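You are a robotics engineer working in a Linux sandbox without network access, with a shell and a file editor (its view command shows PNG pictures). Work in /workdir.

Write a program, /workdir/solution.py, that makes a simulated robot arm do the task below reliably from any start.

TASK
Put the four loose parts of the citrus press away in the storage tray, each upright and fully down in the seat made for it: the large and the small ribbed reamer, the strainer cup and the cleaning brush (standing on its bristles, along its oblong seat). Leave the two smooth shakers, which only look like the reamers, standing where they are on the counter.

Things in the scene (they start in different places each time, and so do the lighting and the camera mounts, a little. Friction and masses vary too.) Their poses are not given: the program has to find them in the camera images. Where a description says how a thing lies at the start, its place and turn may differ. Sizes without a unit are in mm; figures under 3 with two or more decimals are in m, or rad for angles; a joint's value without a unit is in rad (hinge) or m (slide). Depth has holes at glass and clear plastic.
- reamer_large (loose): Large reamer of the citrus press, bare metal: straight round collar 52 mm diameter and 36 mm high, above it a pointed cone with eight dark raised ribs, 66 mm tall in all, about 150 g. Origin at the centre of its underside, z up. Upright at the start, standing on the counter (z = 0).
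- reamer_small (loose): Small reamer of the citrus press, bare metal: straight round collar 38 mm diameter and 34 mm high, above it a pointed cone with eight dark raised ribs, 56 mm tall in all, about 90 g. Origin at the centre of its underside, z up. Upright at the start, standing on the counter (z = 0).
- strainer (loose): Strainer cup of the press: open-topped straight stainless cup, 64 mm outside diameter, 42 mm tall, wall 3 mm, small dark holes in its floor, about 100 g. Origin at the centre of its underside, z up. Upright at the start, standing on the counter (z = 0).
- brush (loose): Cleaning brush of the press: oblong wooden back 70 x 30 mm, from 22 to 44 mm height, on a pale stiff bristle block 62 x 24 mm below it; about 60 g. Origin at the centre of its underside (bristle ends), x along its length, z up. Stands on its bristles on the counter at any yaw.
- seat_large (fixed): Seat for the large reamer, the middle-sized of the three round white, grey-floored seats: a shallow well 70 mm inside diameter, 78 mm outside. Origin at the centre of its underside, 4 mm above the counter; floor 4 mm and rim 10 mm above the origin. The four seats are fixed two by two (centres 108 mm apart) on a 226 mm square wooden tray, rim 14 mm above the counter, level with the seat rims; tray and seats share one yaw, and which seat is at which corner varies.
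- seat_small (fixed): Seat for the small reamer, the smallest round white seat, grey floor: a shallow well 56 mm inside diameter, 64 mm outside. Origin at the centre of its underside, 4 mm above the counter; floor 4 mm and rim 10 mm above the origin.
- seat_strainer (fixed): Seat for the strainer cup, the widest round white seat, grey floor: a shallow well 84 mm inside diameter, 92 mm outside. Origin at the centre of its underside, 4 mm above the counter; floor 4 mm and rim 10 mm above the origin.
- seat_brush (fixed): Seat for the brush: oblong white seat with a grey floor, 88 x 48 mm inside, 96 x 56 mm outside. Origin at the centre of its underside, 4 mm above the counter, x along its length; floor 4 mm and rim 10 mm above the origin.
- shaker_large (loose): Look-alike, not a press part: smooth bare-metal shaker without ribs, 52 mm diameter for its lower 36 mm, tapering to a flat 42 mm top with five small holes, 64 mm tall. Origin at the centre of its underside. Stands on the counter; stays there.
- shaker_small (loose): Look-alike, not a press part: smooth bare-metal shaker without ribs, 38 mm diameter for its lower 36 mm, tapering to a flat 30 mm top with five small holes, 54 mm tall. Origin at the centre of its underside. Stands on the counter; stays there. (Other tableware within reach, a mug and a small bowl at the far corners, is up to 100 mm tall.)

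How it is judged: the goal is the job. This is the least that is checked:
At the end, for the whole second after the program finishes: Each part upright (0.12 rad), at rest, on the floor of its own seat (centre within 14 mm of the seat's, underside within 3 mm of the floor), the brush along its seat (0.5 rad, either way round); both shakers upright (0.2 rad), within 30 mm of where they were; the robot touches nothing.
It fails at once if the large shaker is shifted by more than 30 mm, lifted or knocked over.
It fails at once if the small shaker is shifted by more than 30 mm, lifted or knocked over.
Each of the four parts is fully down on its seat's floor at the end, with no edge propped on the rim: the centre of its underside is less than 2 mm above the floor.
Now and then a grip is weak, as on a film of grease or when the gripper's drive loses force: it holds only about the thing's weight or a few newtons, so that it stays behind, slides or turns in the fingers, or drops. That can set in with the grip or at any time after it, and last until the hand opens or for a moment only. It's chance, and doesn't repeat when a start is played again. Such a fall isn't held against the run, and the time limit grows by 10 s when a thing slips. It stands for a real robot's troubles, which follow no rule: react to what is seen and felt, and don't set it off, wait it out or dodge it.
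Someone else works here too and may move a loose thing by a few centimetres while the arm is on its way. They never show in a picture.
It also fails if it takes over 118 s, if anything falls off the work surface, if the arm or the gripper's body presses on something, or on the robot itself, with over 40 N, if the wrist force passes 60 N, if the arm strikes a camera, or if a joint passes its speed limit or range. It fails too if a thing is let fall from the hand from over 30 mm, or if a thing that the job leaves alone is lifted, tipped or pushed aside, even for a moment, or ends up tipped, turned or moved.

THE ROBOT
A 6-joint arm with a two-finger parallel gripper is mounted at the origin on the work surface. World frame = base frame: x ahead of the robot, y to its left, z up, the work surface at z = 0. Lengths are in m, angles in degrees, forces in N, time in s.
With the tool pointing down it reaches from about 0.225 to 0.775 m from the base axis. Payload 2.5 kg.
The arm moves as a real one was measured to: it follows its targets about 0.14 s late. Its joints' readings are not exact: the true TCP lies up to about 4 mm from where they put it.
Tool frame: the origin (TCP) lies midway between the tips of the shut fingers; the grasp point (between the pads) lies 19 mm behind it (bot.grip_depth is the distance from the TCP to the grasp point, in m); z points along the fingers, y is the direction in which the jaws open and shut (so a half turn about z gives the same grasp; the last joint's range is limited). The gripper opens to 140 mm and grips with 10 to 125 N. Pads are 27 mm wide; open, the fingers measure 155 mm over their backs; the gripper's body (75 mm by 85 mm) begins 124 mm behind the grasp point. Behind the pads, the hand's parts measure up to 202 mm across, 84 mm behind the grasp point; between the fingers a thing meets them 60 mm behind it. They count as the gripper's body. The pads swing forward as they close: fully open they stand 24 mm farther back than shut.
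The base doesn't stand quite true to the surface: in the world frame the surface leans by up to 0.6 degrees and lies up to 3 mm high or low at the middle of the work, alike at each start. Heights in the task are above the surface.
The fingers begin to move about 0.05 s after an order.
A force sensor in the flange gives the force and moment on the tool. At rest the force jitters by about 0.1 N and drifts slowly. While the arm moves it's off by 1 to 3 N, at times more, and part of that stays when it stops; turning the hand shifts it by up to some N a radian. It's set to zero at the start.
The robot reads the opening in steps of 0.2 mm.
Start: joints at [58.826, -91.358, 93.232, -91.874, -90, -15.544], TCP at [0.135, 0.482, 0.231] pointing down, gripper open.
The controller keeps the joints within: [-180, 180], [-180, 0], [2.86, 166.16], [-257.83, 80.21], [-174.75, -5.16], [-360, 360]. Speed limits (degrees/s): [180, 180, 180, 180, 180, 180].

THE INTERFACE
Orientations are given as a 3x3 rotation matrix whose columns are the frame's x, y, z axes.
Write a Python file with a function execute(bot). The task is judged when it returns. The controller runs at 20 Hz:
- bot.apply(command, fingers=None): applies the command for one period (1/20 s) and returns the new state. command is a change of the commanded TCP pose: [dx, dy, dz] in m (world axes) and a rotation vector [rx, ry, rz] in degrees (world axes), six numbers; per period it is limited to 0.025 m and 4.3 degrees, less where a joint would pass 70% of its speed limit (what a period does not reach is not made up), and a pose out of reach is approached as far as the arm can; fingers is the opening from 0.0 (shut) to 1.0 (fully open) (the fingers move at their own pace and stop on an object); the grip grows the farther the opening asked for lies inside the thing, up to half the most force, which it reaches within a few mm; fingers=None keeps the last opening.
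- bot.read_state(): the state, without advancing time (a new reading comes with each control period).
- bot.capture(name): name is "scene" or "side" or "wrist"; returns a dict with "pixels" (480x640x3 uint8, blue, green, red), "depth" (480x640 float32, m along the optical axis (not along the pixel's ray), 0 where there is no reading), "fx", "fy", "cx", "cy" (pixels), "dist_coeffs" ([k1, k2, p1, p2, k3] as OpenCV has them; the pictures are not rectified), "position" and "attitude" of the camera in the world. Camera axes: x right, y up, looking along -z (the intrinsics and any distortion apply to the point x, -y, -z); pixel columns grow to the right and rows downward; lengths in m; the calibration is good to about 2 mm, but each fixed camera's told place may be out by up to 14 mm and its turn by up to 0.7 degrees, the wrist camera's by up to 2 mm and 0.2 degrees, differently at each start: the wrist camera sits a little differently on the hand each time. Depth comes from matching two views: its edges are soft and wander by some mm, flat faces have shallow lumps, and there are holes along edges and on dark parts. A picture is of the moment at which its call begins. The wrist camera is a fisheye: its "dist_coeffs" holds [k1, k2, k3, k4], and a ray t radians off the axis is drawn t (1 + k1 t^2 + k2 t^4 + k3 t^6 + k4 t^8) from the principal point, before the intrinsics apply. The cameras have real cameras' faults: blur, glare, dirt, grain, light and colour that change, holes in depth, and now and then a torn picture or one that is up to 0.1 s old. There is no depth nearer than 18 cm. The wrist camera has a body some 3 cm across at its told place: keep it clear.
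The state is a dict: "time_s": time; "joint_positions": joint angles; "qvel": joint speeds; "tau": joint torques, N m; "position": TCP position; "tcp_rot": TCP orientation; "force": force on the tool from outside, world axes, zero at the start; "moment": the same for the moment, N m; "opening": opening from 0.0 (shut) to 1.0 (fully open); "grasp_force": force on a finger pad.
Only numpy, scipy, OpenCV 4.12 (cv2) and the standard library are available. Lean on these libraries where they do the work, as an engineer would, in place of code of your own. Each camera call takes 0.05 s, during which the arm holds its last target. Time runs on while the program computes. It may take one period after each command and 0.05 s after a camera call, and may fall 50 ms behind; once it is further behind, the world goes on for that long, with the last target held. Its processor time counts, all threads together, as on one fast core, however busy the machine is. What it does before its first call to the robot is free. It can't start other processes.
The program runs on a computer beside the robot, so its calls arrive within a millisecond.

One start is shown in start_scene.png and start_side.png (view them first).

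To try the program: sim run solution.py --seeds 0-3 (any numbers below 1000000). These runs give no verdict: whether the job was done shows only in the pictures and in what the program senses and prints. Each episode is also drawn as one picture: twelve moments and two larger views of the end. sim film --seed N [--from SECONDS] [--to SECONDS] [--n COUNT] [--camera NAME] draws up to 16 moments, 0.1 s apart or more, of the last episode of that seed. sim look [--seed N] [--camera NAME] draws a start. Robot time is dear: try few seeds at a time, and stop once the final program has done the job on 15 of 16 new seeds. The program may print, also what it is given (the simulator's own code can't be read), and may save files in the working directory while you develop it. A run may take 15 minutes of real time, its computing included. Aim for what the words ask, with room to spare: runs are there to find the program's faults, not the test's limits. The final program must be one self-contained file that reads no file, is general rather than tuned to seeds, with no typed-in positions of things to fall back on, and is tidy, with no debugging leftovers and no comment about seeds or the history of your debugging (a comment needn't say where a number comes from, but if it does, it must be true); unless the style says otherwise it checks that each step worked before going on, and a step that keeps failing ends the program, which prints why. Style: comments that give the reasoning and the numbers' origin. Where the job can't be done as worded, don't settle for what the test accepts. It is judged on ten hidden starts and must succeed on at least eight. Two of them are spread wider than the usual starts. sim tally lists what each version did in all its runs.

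View /workdir/start_scene.png

View /workdir/start_side.png

```bash
cd /workdir; ls -la; sim --help; sim run --help; nproc; python3 -V
```

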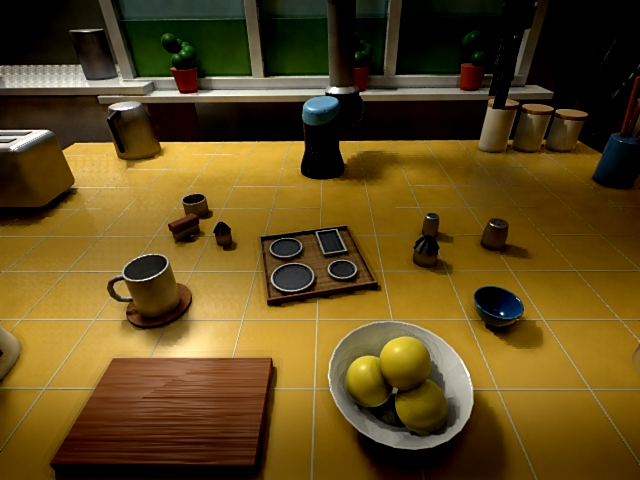

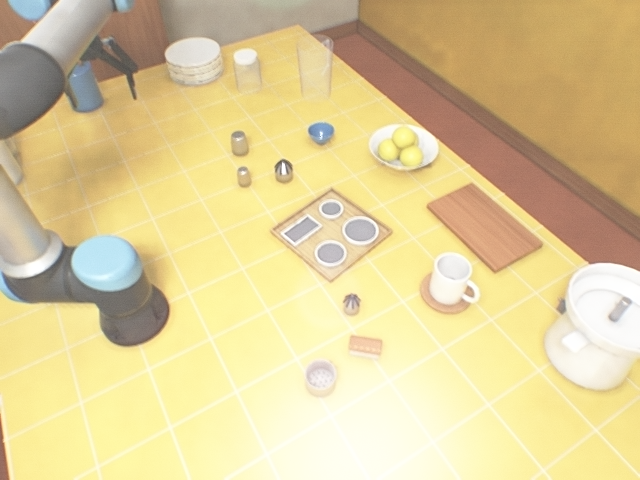

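```text
total 744
drwxr-xr-x  3 agent agent   4096 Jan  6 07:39 .
drwxr-xr-x 23 root  root    4096 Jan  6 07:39 ..
drwxr-xr-x  2 agent agent   4096 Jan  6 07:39 pics
-rw-r--r--  1 agent agent 354480 Jan  1  1970 start_scene.png
-rw-r--r--  1 agent agent 391357 Jan  1  1970 start_side.png
usage: sim [-h] {run,look,film,tally} ...

positional arguments:
  {run,look,film,tally}

options:
  -h, --help            show this help message and exit
usage: sim run [-h] [--seeds SEEDS] [--film] program

positional arguments:
  program

options:
  -h, --help     show this help message and exit
  --seeds SEEDS
  --film
4
Python 3.13.15
```

```bash
cd /workdir; sim look --help; sim film --help; sim tally; mkdir -p d; cat > probe.py <<'E'
import numpy as np, pickle, time, os
def execute(bot):
    s=bot.read_state(); print(s, bot.grip_depth, [a for a in dir(bot) if not a.startswith('_')])
    out={}
    for n in ('scene','side','wrist'):
        c=bot.capture(n); out[n]=c
        print(n,{k:v for k,v in c.items() if k not in('pixels','depth')})
    out['s']=s
    pickle.dump(out,open('d/p%d.pkl'%(time.time()*1000),'wb'))
E
sim run probe.py --seeds 0-1; ls d pics
```

```text
usage: sim look [-h] [--seed SEED] [--camera CAMERA]

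options:
  -h, --help       show this help message and exit
  --seed SEED
  --camera CAMERA
usage: sim film [-h] [--seed SEED] [--from START] [--to STOP] [--n N]
                [--camera CAMERA]

options:
  -h, --help       show this help message and exit
  --seed SEED
  --from START
  --to STOP
  --n N
  --camera CAMERA
no runs yet
seed 0: ran (1.45 s)
  peaks (forces smoothed over 0.04 s; joint_speed as a share of its limit): {'wrist_N': 0.04, 'joint_speed': 0.0}
  printed:
    {'time_s': 0.0, 'joint_positions': array([ 58.82534764, -91.35812043,  93.23169242, -91.87378245,
           -90.00021046, -15.54480335]), 'qvel': array([ 0.0440232 , -0.01728163, -0.07253724, -0.07050792, -0.05476049,
           -0.00294305]), 'tau': array([-4.15441138e-02, -2.24298493e+01, -2.37045134e+01, -2.65636927e+00,
           -1.87674596e-03,  7.87801976e-03]), 'position': array([0.1347125 , 0.48151947, 0.23119886]), 'tcp_rot': array([[ 2.69421557e-01,  9.63022339e-01,  5.04419915e-06],
           [ 9.63022339e-01, -2.69421557e-01,  1.24134059e-06],
           [ 2.55445470e-06,  4.52323254e-06, -1.00000000e+00]]), 'force': array([0., 0., 0.]), 'moment': array([-4.12336059e-05, -5.80170008e-04,  3.50950871e-04]), 'grasp_force': 0.0, 'opening': 1.0004499999999998} 0.0188 ['PlanningError', 'apply', 'capture', 'grip_depth', 'read_state']
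    scene {'fx': 351.73333333333335, 'fy': 351.73333333333335, 'cx': 324.14000000000004, 'cy': 235.19333333333336, 'dist_coeffs': array([0., 0., 0., 0., 0.]), 'position': array([1.13698807, 0.00959572, 0.51640894]), 'attitude': array([[ 0.00252586, -0.58031547,  0.81438785],
           [ 0.99996859, -0.00465221, -0.00641652],
           [ 0.00751231,  0.81437848,  0.5802855 ]])}
    side {'fx': 493.69, 'fy': 493.69, 'cx': 316.42, 'cy': 217.2, 'dist_coeffs': array([0., 0., 0., 0., 0.]), 'position': array([ 0.08379472, -0.75139633,  0.94556274]), 'attitude': array([[ 0.88522596,  0.34018515, -0.31725237],
           [-0.46516026,  0.64597362, -0.60526359],
           [-0.00096503,  0.68336824,  0.73007323]])}
    wrist {'fx': 419.3, 'fy': 419.0, 'cx': 319.5, 'cy': 239.5, 'dist_coeffs': array([-0.012,  0.   ,  0.   ,  0.   ]), 'position': array([0.14757606, 0.55363851, 0.45613673]), 'attitude': array([[ 9.62651748e-01,  2.64348208e-01,  5.84947653e-02],
           [-2.70742613e-01,  9.39736082e-01,  2.08793041e-01],
           [ 2.24424737e-04, -2.16832012e-01,  9.76208906e-01]])}
seed 1: ran (1.45 s)
  peaks (forces smoothed over 0.04 s; joint_speed as a share of its limit): {'wrist_N': 0.04, 'joint_speed': 0.0}
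  printed:
    {'time_s': 0.0, 'joint_positions': array([ 58.82534764, -91.35812043,  93.23169242, -91.87378245,
           -90.00021046, -15.5441158 ]), 'qvel': array([-0.00558701,  0.0176901 , -0.06195624, -0.04363596,  0.08328922,
            0.05965364]), 'tau': array([-3.72904057e-02, -2.24555714e+01, -2.36948049e+01, -2.65345621e+00,
            1.97992042e-02,  1.82984414e-02]), 'position': array([0.1347125 , 0.48151947, 0.23119886]), 'tcp_rot': array([[ 2.69433113e-01,  9.63019106e-01,  5.04419915e-06],
           [ 9.63019106e-01, -2.69433113e-01,  1.24134059e-06],
           [ 2.55450898e-06,  4.52320189e-06, -1.00000000e+00]]), 'force': array([0., 0., 0.]), 'moment': array([0.0067245 , 0.00448274, 0.00253387]), 'grasp_force': 0.0, 'opening': 1.0004499999999998} 0.0188 ['PlanningError', 'apply', 'capture', 'grip_depth', 'read_state']
    scene {'fx': 351.73333333333335, 'fy': 351.73333333333335, 'cx': 324.14000000000004, 'cy': 235.19333333333336, 'dist_coeffs': array([0., 0., 0., 0., 0.]), 'position': array([ 1.1431638 , -0.00965673,  0.47043515]), 'attitude': array([[ 0.04334479, -0.55544009,  0.83042611],
           [ 0.99902973,  0.01760896, -0.04036724],
           [ 0.00779864,  0.83137009,  0.55566443]])}
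    side {'fx': 493.69, 'fy': 493.69, 'cx': 316.42, 'cy': 217.2, 'dist_coeffs': array([0., 0., 0., 0., 0.]), 'position': array([ 0.08361083, -0.73784046,  0.96089124]), 'attitude': array([[ 0.87104159,  0.37476716, -0.31754706],
           [-0.49078334,  0.6370677 , -0.59437065],
           [-0.02045162,  0.67356836,  0.73884193]])}
    wrist {'fx': 419.3, 'fy': 419.0, 'cx': 319.5, 'cy': 239.5, 'dist_coeffs': array([-0.012,  0.   ,  0.   ,  0.   ]), 'position': array([0.14757802, 0.55363777, 0.45613584]), 'attitude': array([[ 9.62651748e-01,  2.64348208e-01,  5.84947653e-02],
           [-2.70742613e-01,  9.39736082e-01,  2.08793041e-01],
           [ 2.24424737e-04, -2.16832012e-01,  9.76208906e-01]])}
2 run
d:
p1799221226424.pkl
p1799221226896.pkl

pics:
```

```bash
cd /workdir; for s in 1 2 3 4 5 6; do sim look --seed $s --camera side; done; ls pics; cat > v.py <<'E'
import pickle,glob,cv2,numpy as np
rows=[]
for f in sorted(glob.glob('d/p*.pkl')):
    o=pickle.load(open(f,'rb'))
    rows.append(np.hstack([o[n]['pixels'] for n in('scene','side','wrist')]))
    hs=[]
    for n in('scene','side','wrist'):
        c=o[n];v,u=np.mgrid[:480,:640];d=c['depth']
        P=np.stack([(u-c['cx'])/c['fx']*d,-(v-c['cy'])/c['fy']*d,-d],-1)@c['attitude'].T+c['position']
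        h=cv2.applyColorMap(np.clip((P[...,2]+.02)/.1*255,0,255).astype('u1'),cv2.COLORMAP_TURBO);h[d==0]=0;hs.append(h)
    rows.append(np.hstack(hs))
cv2.imwrite('a.png',np.vstack(rows))
E
python3 v.py
```

View /workdir/a.png

```text
picture: /workdir/pics/look_1.png
picture: /workdir/pics/look_2.png
picture: /workdir/pics/look_3.png
picture: /workdir/pics/look_4.png
picture: /workdir/pics/look_5.png
picture: /workdir/pics/look_6.png
look_1.png
look_2.png
look_3.png
look_4.png
look_5.png
look_6.png
```

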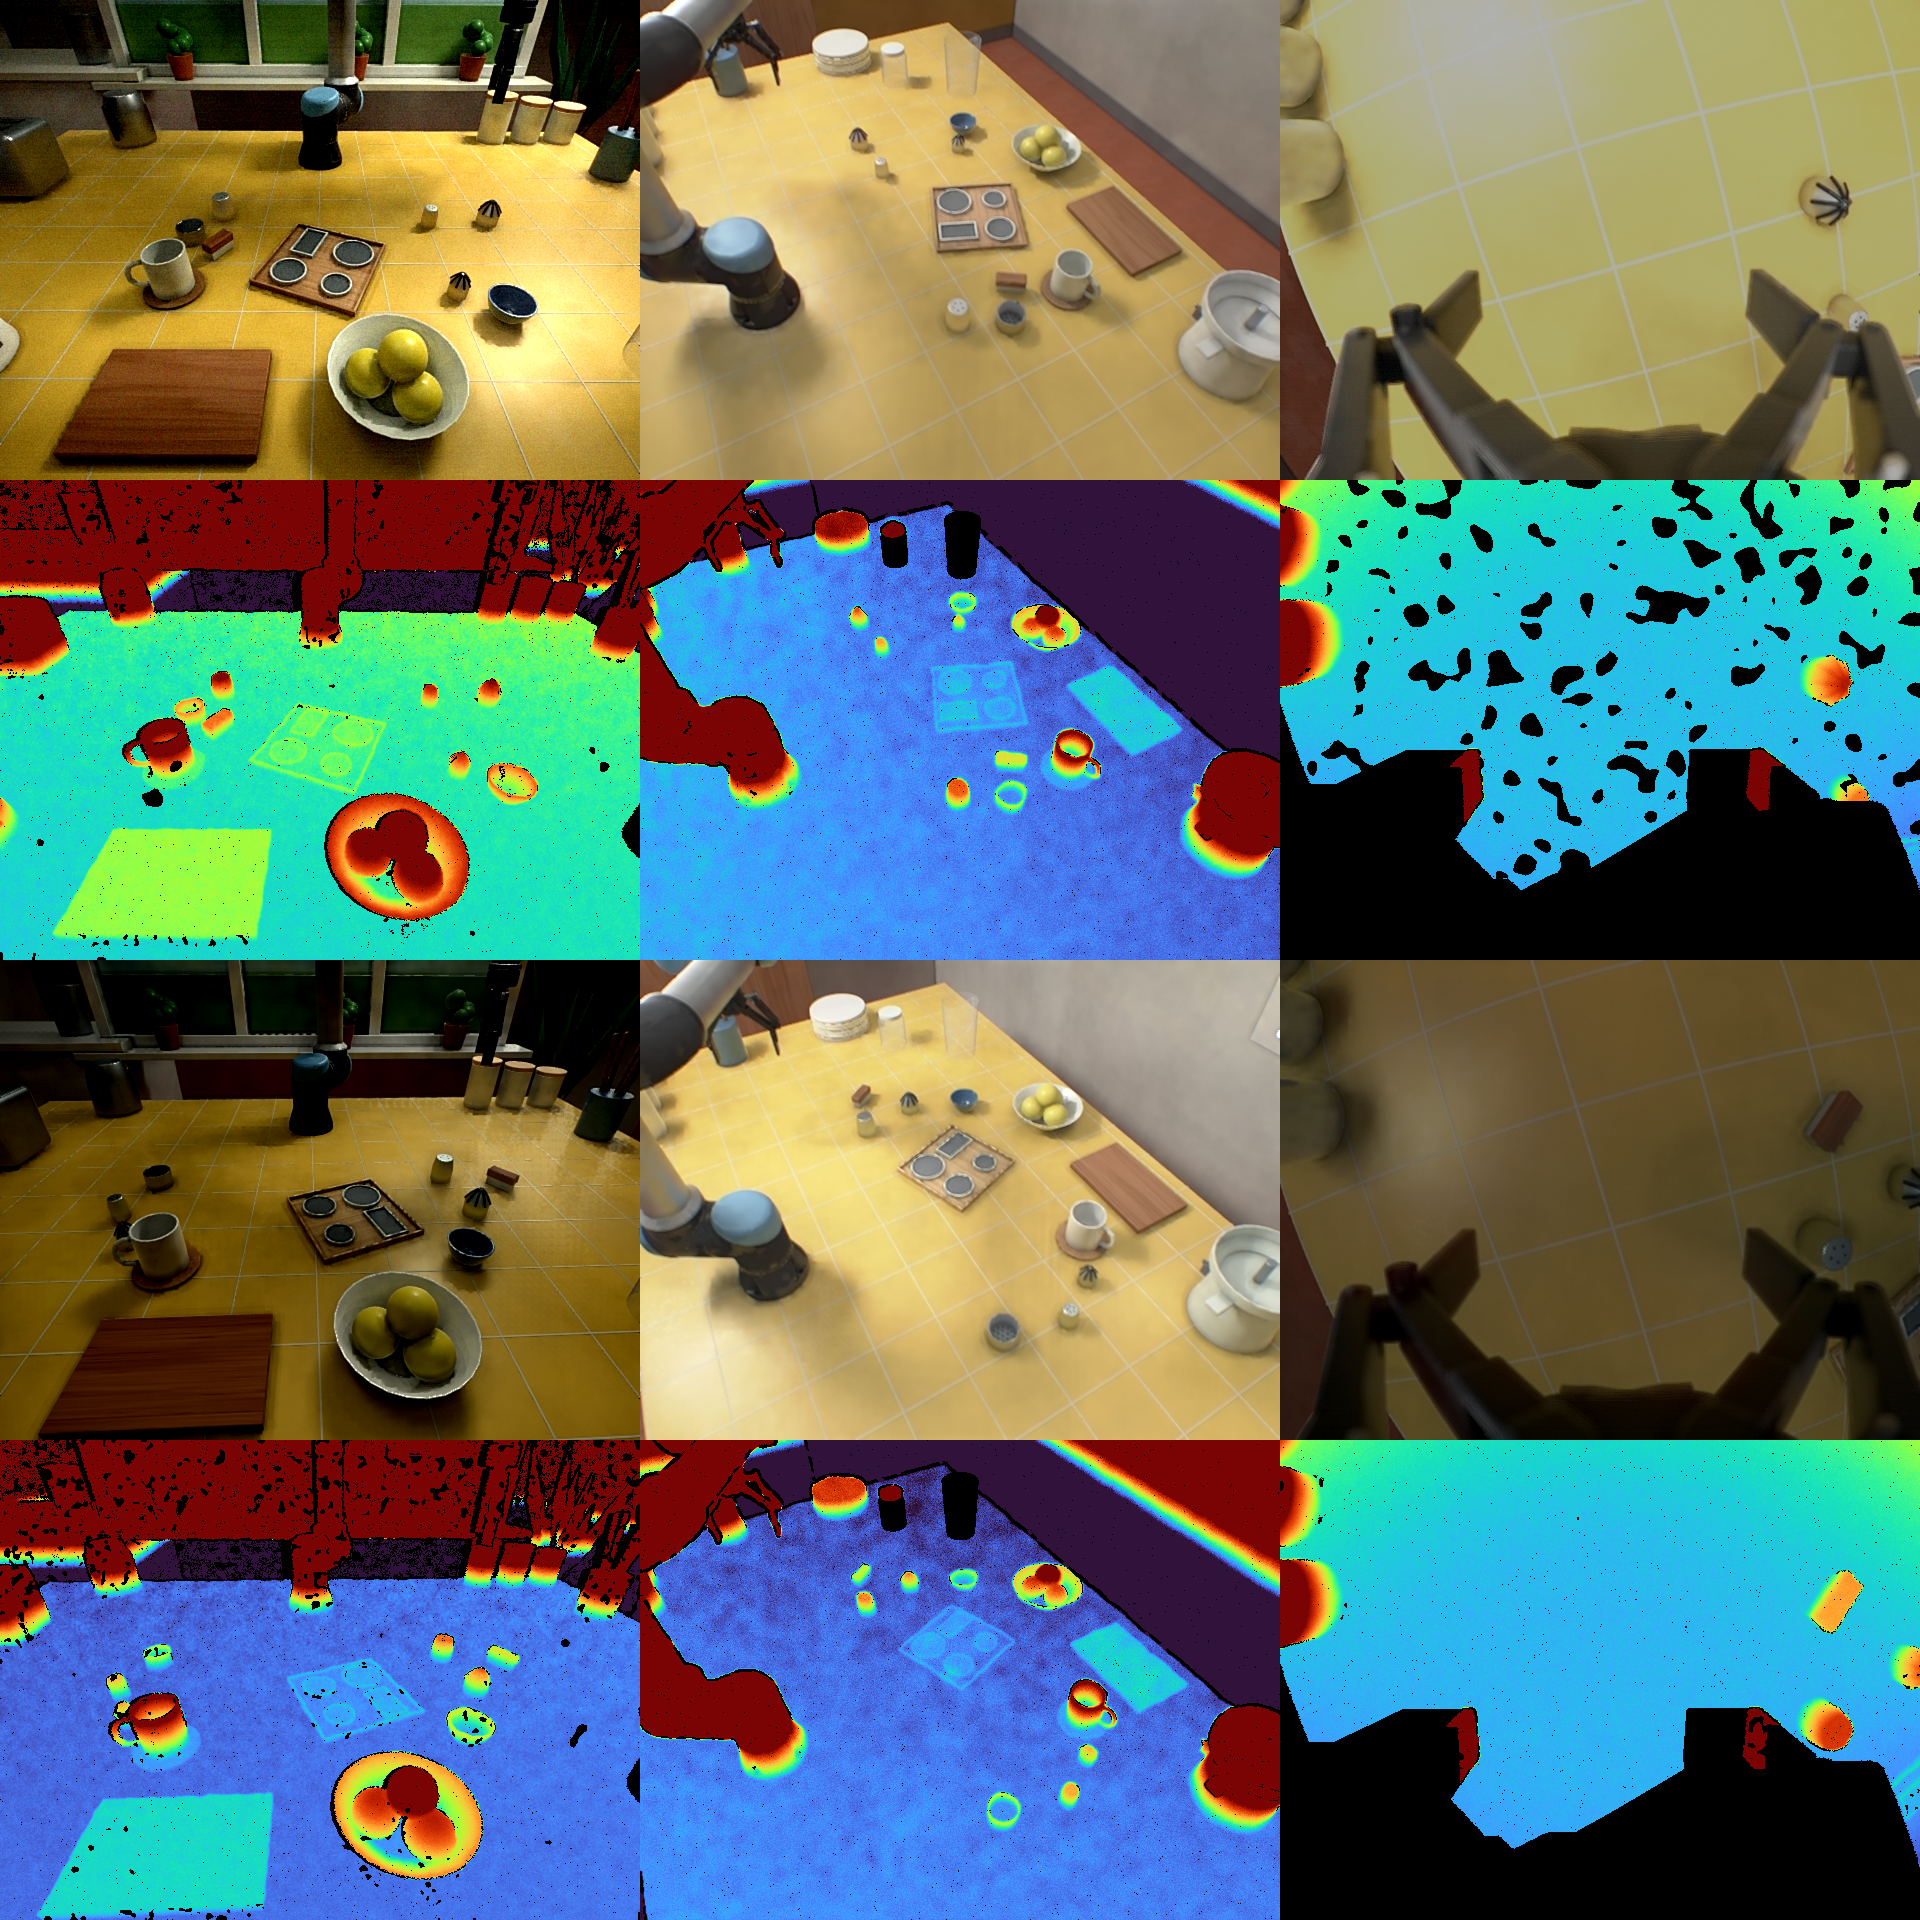

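```bash
cd /workdir; python3 -c "
import cv2,numpy as np
I=[cv2.imread(f'pics/look_{i}.png') for i in range(1,7)];print(I[0].shape)
cv2.imwrite('a.png',np.vstack([np.hstack(I[:3]),np.hstack(I[3:])]))"
```

View /workdir/a.png

```text
(480, 640, 3)
```

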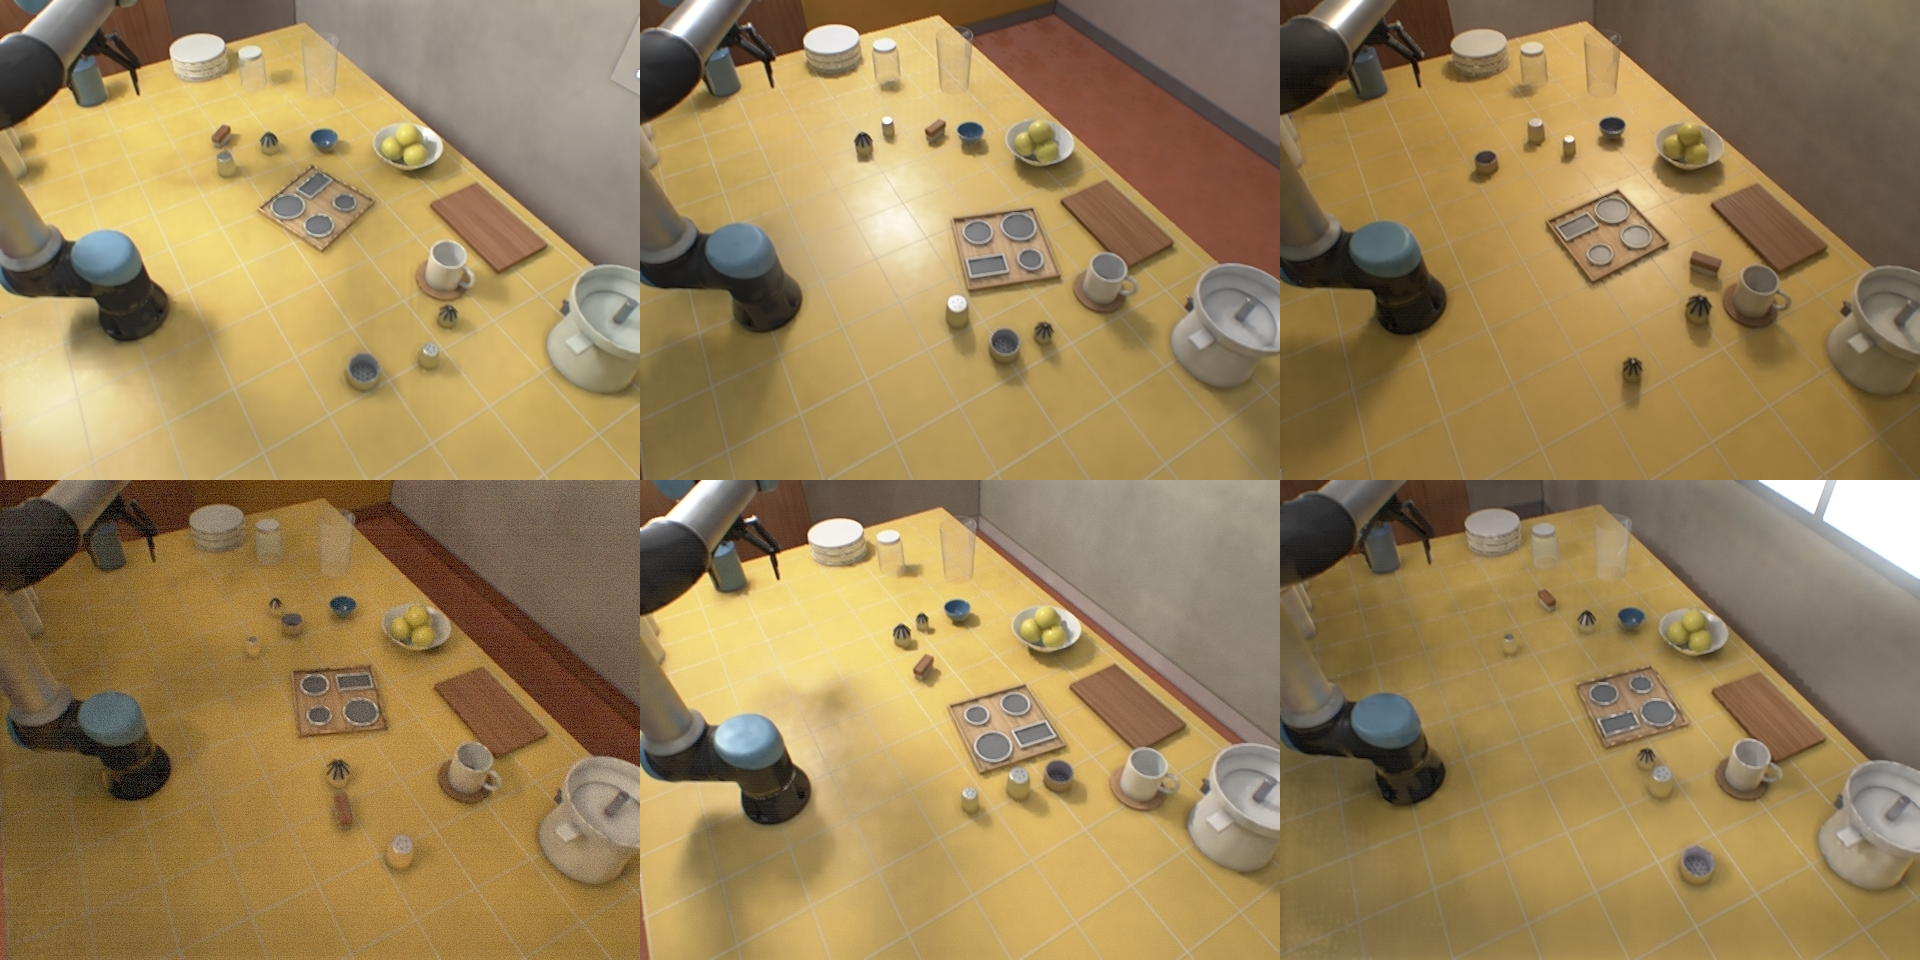

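```bash
cd /workdir; rm d/*; cat > probe.py <<'E'
import numpy as np, pickle, time, cv2
from scipy.spatial.transform import Rotation as Rot
def down(h):
    c,s=np.cos(h),np.sin(h); return np.array([[c,s,0],[s,-c,0],[0,0,-1.]])
def execute(bot):
    s=bot.read_state(); P=[s['position'].copy(),s['tcp_rot'].copy()]
    out={'views':[]}
    for n in ('scene','side'): out[n]=bot.capture(n)
    def go(p,h,f=None):
        p=np.array(p);d=p-P[0];r=Rot.from_matrix(down(h)@P[1].T).as_rotvec(degrees=True)
        n=int(max(np.linalg.norm(d)/.018,np.linalg.norm(r)/3.5,4)*1.5)+1
        t=np.linspace(0,1,n+1);w=np.diff(t*t*(3-2*t))
        for k in w: bot.apply(np.r_[d*k,r*k],f)
        e=[]
        for k in range(8): s=bot.apply(np.zeros(6)); e.append(round(1e3*np.linalg.norm(s['position']-p),1))
        print(e,s['force'].round(1),s['opening'])
        P[:]=p,down(h)
        out['views'].append((bot.capture('wrist'),s))
    go([.40,.32,.2],0.3)
    go([.44,.30,.12],0.3,.6)
    go([.47,0,.2],0,1.)
    go([.47,0,.12],0)
    go([.42,-.3,.2],-.3)
    go([.42,-.3,.13],-.3,.6)
    pickle.dump(out,open('d/p%d.pkl'%(time.time()*1000),'wb'))
E
sim run probe.py --seeds 0-5 | head -30; cat > v.py <<'E'
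import pickle,glob,cv2,numpy as np,sys
def cloud(c):
    v,u=np.mgrid[:480,:640];d=c['depth'];x=(u-c['cx'])/c['fx'];y=(v-c['cy'])/c['fy']
    if len(c['dist_coeffs'])==4:
        r=np.hypot(x,y)+1e-9;t=r.copy()
        for i in range(4): t=r/(1+c['dist_coeffs'][0]*t*t)
        x=x*np.tan(t)/r;y=y*np.tan(t)/r
    return np.stack([x*d,-y*d,-d],-1)@c['attitude'].T+c['position']
if __name__=='__main__':
  rows=[]
  for f in sorted(glob.glob('d/p*.pkl'))[int(sys.argv[1]):int(sys.argv[2])]:
    o=pickle.load(open(f,'rb'));V=[o['views'][i][0] for i in (1,3,4)]
    rows.append(np.hstack([c['pixels'] for c in V]));hs=[]
    for c in V:
        P=cloud(c)
        h=cv2.applyColorMap(np.clip((P[...,2]+.01)/.08*255,0,255).astype('u1'),cv2.COLORMAP_TURBO);h[c['depth']==0]=0;hs.append(h)
    rows.append(np.hstack(hs))
  cv2.imwrite('a.png',np.vstack(rows))
E
python3 v.py 0 2; cp a.png b.png; python3 v.py 3 5
```

View /workdir/b.png

View /workdir/a.png

```text
seed 0: ran (9.2 s)
  peaks (forces smoothed over 0.04 s; joint_speed as a share of its limit): {'wrist_N': 2.25, 'joint_speed': 0.24}
  printed:
    [np.float64(5.7), np.float64(2.8), np.float64(1.3), np.float64(0.6), np.float64(0.3), np.float64(0.1), np.float64(0.1), np.float64(0.0)] [ 4.1 -2.2 -0.6] 1.0004499999999998
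    [np.float64(13.6), np.float64(6.8), np.float64(3.3), np.float64(1.5), np.float64(0.7), np.float64(0.3), np.float64(0.2), np.float64(0.1)] [ 4.1 -2.9 -0.2] 0.5997357142857141
    [np.float64(6.0), np.float64(3.0), np.float64(1.4), np.float64(0.7), np.float64(0.3), np.float64(0.1), np.float64(0.1), np.float64(0.0)] [ 4.4 -4.2 -0.7] 1.0004499999999998
    [np.float64(14.3), np.float64(7.1), np.float64(3.4), np.float64(1.6), np.float64(0.8), np.float64(0.4), np.float64(0.2), np.float64(0.1)] [ 3.8 -5.5  0.4] 1.0004499999999998
    [np.float64(5.7), np.float64(2.8), np.float64(1.3), np.float64(0.6), np.float64(0.3), np.float64(0.1), np.float64(0.1), np.float64(0.0)] [ 4.  -6.  -0.2] 1.0004499999999998
    [np.float64(12.5), np.float64(6.2), np.float64(2.9), np.float64(1.4), np.float64(0.7), np.float64(0.3), np.float64(0.1), np.float64(0.1)] [ 4.4 -6.1 -0.1] 0.5997357142857141
seed 1: ran (9.2 s)
  peaks (forces smoothed over 0.04 s; joint_speed as a share of its limit): {'wrist_N': 2.25, 'joint_speed': 0.24}
  printed:
    [np.float64(5.7), np.float64(2.8), np.float64(1.3), np.float64(0.6), np.float64(0.3), np.float64(0.1), np.float64(0.1), np.float64(0.0)] [-3.7  0.   0.2] 1.0004499999999998
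    [np.float64(13.6), np.float64(6.8), np.float64(3.3), np.float64(1.5), np.float64(0.7), np.float64(0.3), np.float64(0.2), np.float64(0.1)] [-3.8  0.1  0.2] 0.5997357142857141
    [np.float64(6.0), np.float64(3.0), np.float64(1.4), np.float64(0.7), np.float64(0.3), np.float64(0.1), np.float64(0.1), np.float64(0.0)] [-4.8  0.6 -0.4] 1.0004499999999998
    [np.float64(14.3), np.float64(7.1), np.float64(3.4), np.float64(1.6), np.float64(0.8), np.float64(0.4), np.float64(0.2), np.float64(0.1)] [-4.4  0.6  0.5] 1.0004499999999998
    [np.float64(5.7), np.float64(2.8), np.float64(1.4), np.float64(0.6), np.float64(0.3), np.float64(0.1), np.float64(0.1), np.float64(0.0)] [-4.4  1.4 -0.4] 1.0004499999999998
    [np.float64(12.5), np.float64(6.2), np.float64(2.9), np.float64(1.4), np.float64(0.7), np.float64(0.3), np.float64(0.1), np.float64(0.1)] [-4.8  1.2  0.7] 0.5997357142857141
seed 2: ran (9.2 s)
  peaks (forces smoothed over 0.04 s; joint_speed as a share of its limit): {'wrist_N': 2.26, 'joint_speed': 0.24}; upsets: ['reamer_large was moved 19 mm at 2.2 s']
  printed:
    [np.float64(5.7), np.float64(2.8), np.float64(1.3), np.float64(0.6), np.float64(0.3), np.float64(0.1), np.float64(0.1), np.float64(0.0)] [-1.7 -0.9 -0.4] 1.0004499999999998
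    [np.float64(13.6), np.float64(6.8), np.float64(3.3), np.float64(1.5), np.float64(0.7), np.float64(0.3), np.float64(0.2), np.float64(0.1)] [-1.4 -1.1  0.5] 0.5997357142857141
    [np.float64(6.0), np.float64(3.0), np.float64(1.4), np.float64(0.7), np.float64(0.3), np.float64(0.1), np.float64(0.1), np.float64(0.0)] [-0.9 -0.4  0.3] 1.0004499999999998
    [np.float64(14.3), np.float64(7.1), np.float64(3.4), np.float64(1.6), np.float64(0.8), np.float64(0.4), np.float64(0.2), np.float64(0.1)] [-1.5 -0.9  0.5] 1.0004499999999998
    [np.float64(5.7), np.float64(2.8), np.float64(1.4), np.float64(0.6), np.float64(0.3), np.float64(0.1), np.float64(0.1), np.float64(0.0)] [-1.7 -0.7  0. ] 1.0004499999999998
    [np.float64(12.5), np.float64(6.2), np.float64(2.9), np.float64(1.4), np.float64(0.7), np.float64(0.3), np.float64(0.1), np.float64(0.1)] [-1.8 -0.7 -0.1] 0.5997357142857141
seed 3: ran (9.2 s)
  peaks (forces smoothed over 0.04 s; joint_speed as a share of its limit): {'wrist_N': 2.25, 'joint_speed': 0.24}; upsets: ['reamer_large was moved 25 mm at 5.9 s']
  printed:
```

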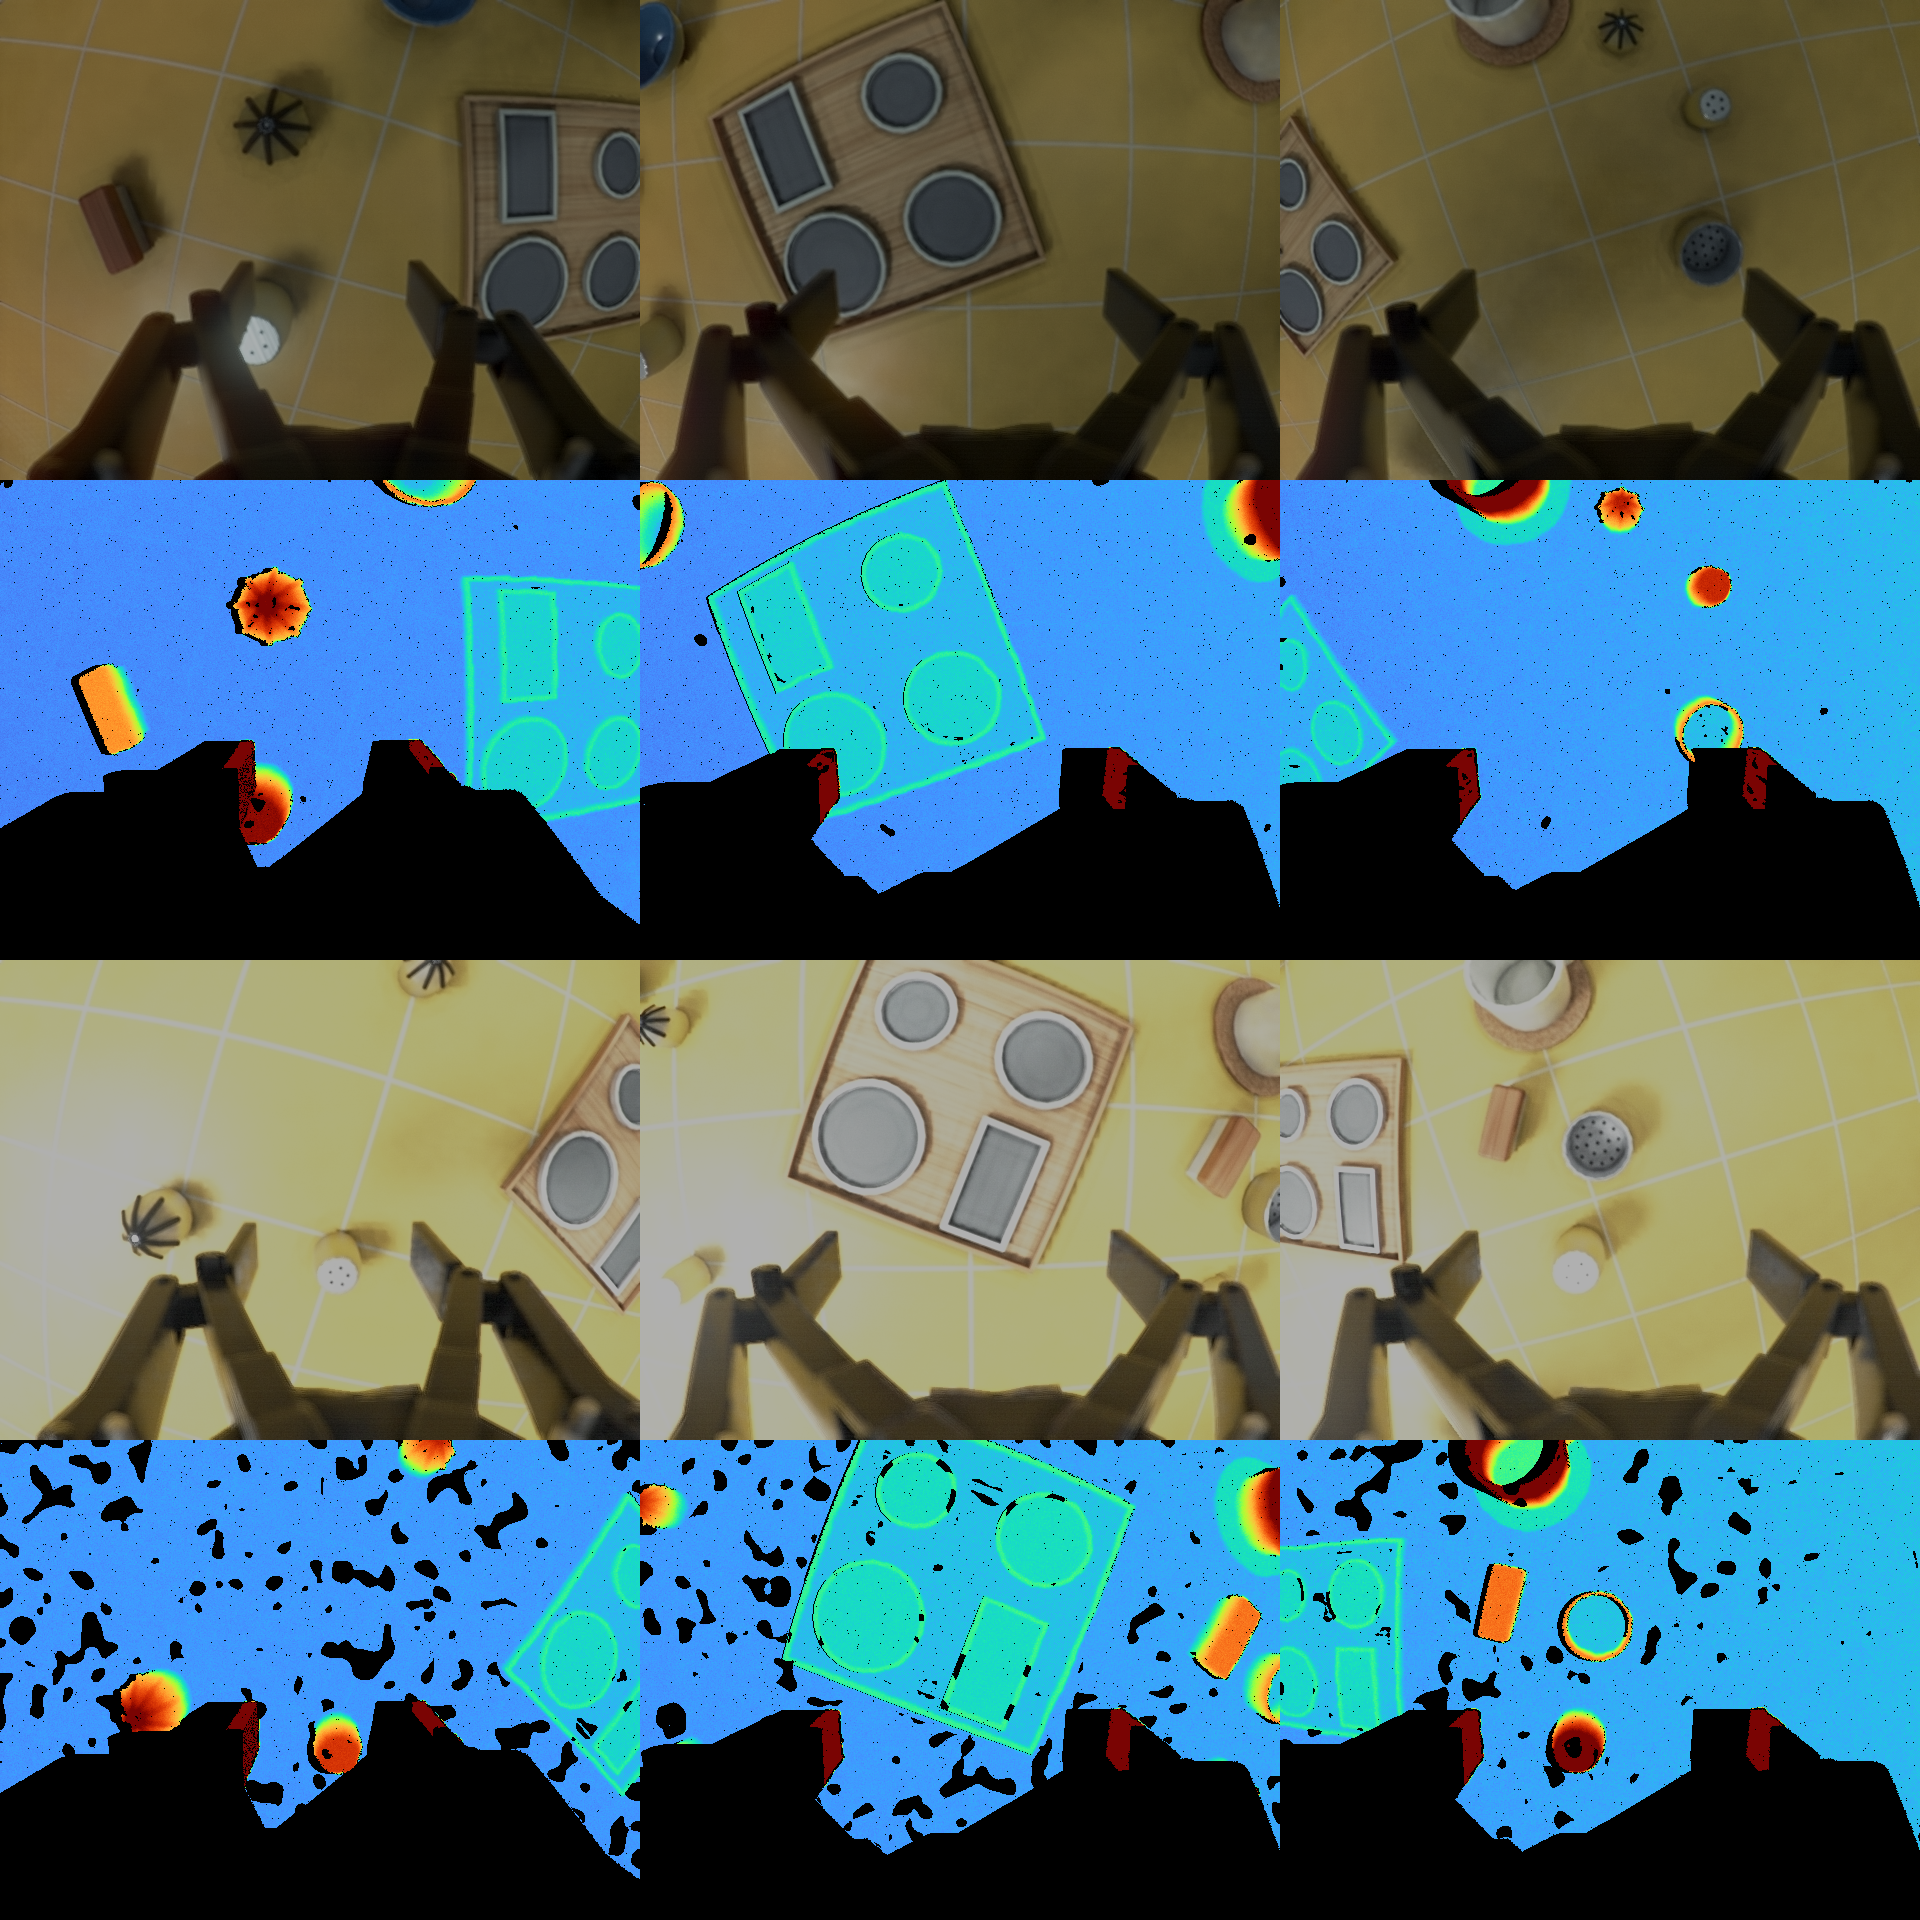

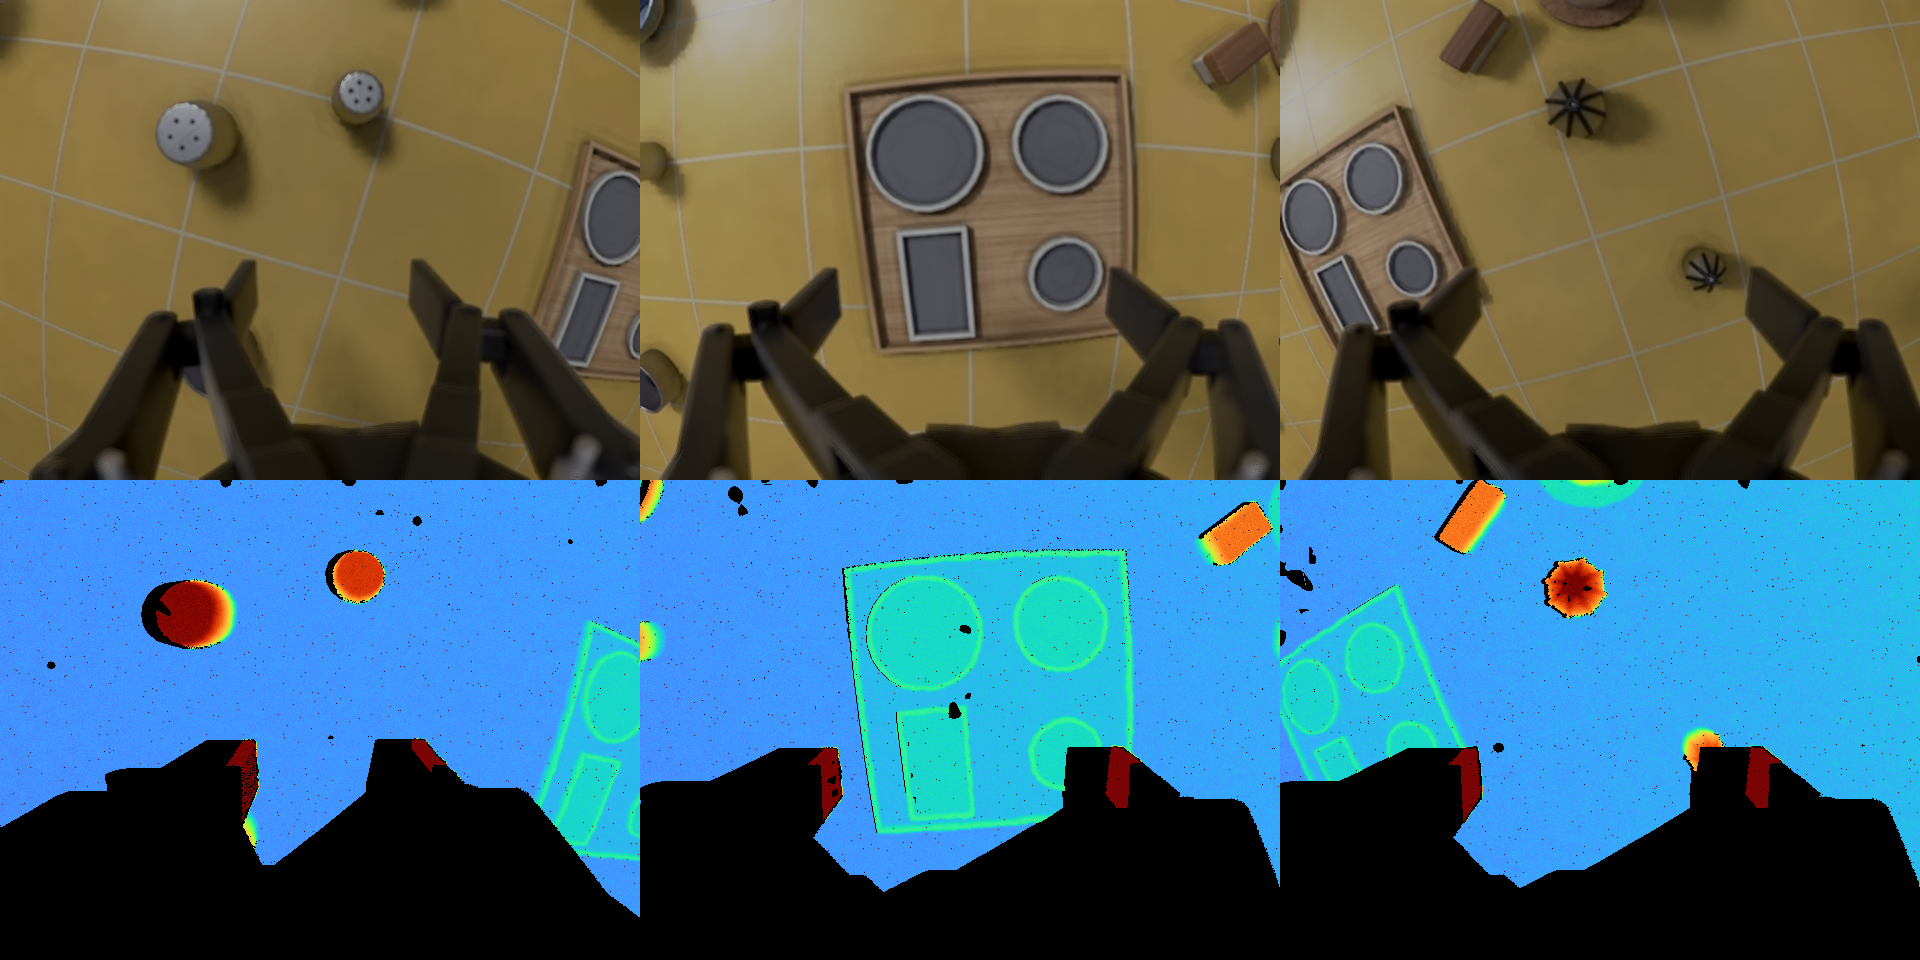

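```bash
cd /workdir; ls d; cat > v2.py <<'E'
from v import *
from scipy import ndimage as ni
def plane(P):
    A=np.c_[P[:,:2],np.ones(len(P))];k=np.array([0,0,np.median(P[:,2])])
    for t in(.015,.008,.004,.003,.002):
        m=abs(P[:,2]-A@k)<t;k=np.linalg.lstsq(A[m],P[m,2],rcond=None)[0]
    return k,np.std((P[:,2]-A@k)[m])
T=[]
for f in sorted(glob.glob('d/p*.pkl')):
    o=pickle.load(open(f,'rb'));print(f)
    for i,(c,s) in enumerate(o['views']):
        P=cloud(c);ok=c['depth']>0;k,sd=plane(P[ok][::20]);print(i,(k*1e3).round(1),'z@.45,0: %.1f'%(1e3*k@[.45,0,1]),round(sd*1e3,2))
        h=P[...,2]-P[...,:2]@k[:2]-k[2]
        if i not in(1,5):continue
        L,n=ni.label(ni.binary_dilation(ok&(h>.02)&(h<.11),iterations=2))
        for j in range(1,n+1):
            m=(L==j)&ok;v,u=np.nonzero(m)
            if len(v)<500 or v.max()>260 or v.min()<3 or u.min()<3 or u.max()>636:continue
            q=P[m];hh=h[m];ctr=q[hh>.03,:2].mean(0) if (hh>.03).any() else q[:,:2].mean(0)
            top=hh>np.percentile(hh,98)-.004; ctr=(q[top,:2].max(0)+q[top,:2].min(0))/2
            im=np.full((320,240,3),255,'u1')
            for g in range(0,320,40):im[g]=200;im[:,min(g,239)]=200
            r=np.linalg.norm(q[:,:2]-ctr,axis=1)
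            im[np.clip(320-hh*4000,0,319).astype(int),np.clip(r*4000,0,239).astype(int)]=0
            im[:60,180:]=cv2.resize(c['pixels'][v.min():v.max(),u.min():u.max()],(60,60));T.append(im)
while len(T)%7:T.append(T[0]*0)
cv2.imwrite('a.png',np.vstack([np.hstack(T[i:i+7]) for i in range(0,len(T),7)]))
E
python3 v2.py
```

View /workdir/a.png

```text
p1799221348835.pkl
p1799221349006.pkl
p1799221349899.pkl
p1799221351691.pkl
p1799221363703.pkl
p1799221363938.pkl
d/p1799221348835.pkl
0 [ 2.2 -2.2  4.4] z@.45,0: 5.3 0.82
1 [ 2.  -3.1  4.8] z@.45,0: 5.7 0.77
2 [ 2.2 -5.4  4.5] z@.45,0: 5.5 0.81
3 [ 2.5 -5.2  4.4] z@.45,0: 5.5 0.75
4 [ 0.2 -7.6  4.5] z@.45,0: 4.5 0.81
5 [ 0.3 -7.7  4.4] z@.45,0: 4.6 0.75
d/p1799221349006.pkl
0 [ 1.9 -0.1  5.2] z@.45,0: 6.1 0.81
1 [ 1.8 -0.4  5.1] z@.45,0: 6.0 0.75
2 [ 2.5 -3.5  5.8] z@.45,0: 6.9 0.81
3 [ 3.7 -3.7  5.1] z@.45,0: 6.8 0.8
4 [ 1.2 -5.5  6.2] z@.45,0: 6.7 0.82
5 [ 1.  -5.6  6. ] z@.45,0: 6.5 0.76
d/p1799221349899.pkl
0 [ 3.6 -3.9  3.4] z@.45,0: 5.1 0.81
1 [ 3.9 -4.1  3.3] z@.45,0: 5.0 0.75
2 [ 3.3 -8.   3.2] z@.45,0: 4.6 0.82
3 [  6.2 -11.5   2.3] z@.45,0: 5.1 0.96
4 [ 0.7 -9.7  2.8] z@.45,0: 3.1 0.81
5 [ 0.  -5.7  5.1] z@.45,0: 5.2 0.97
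d/p1799221351691.pkl
0 [ 1.8 -1.4  5.2] z@.45,0: 6.0 0.81
1 [ 2.  -1.6  5. ] z@.45,0: 5.9 0.75
2 [ 2.  -4.6  5.5] z@.45,0: 6.4 0.82
3 [ 1.5 -4.7  5.7] z@.45,0: 6.4 0.76
4 [ 0.5 -6.8  5.4] z@.45,0: 5.7 0.81
5 [ 0.4 -6.5  5.6] z@.45,0: 5.8 0.77
d/p1799221363703.pkl
0 [ 3.6 -2.6  3.8] z@.45,0: 5.4 0.81
1 [ 3.7 -2.9  3.6] z@.45,0: 5.2 0.74
2 [ 3.4 -6.6  3.9] z@.45,0: 5.5 0.81
3 [  7.3 -10.9   2.4] z@.45,0: 5.7 0.99
4 [ 1.3 -8.7  3.7] z@.45,0: 4.2 0.82
5 [ 0.8 -5.2  5.3] z@.45,0: 5.7 0.93
d/p1799221363938.pkl
0 [ 2.  -2.3  3.4] z@.45,0: 4.3 0.82
1 [ 2.2 -2.6  3.2] z@.45,0: 4.2 0.76
2 [ 1.9 -5.6  3.5] z@.45,0: 4.4 0.81
3 [ 1.9 -5.5  3.5] z@.45,0: 4.3 0.75
4 [ 0.2 -7.7  3.3] z@.45,0: 3.4 0.82
5 [-0.2 -7.6  3.4] z@.45,0: 3.4 0.76
```

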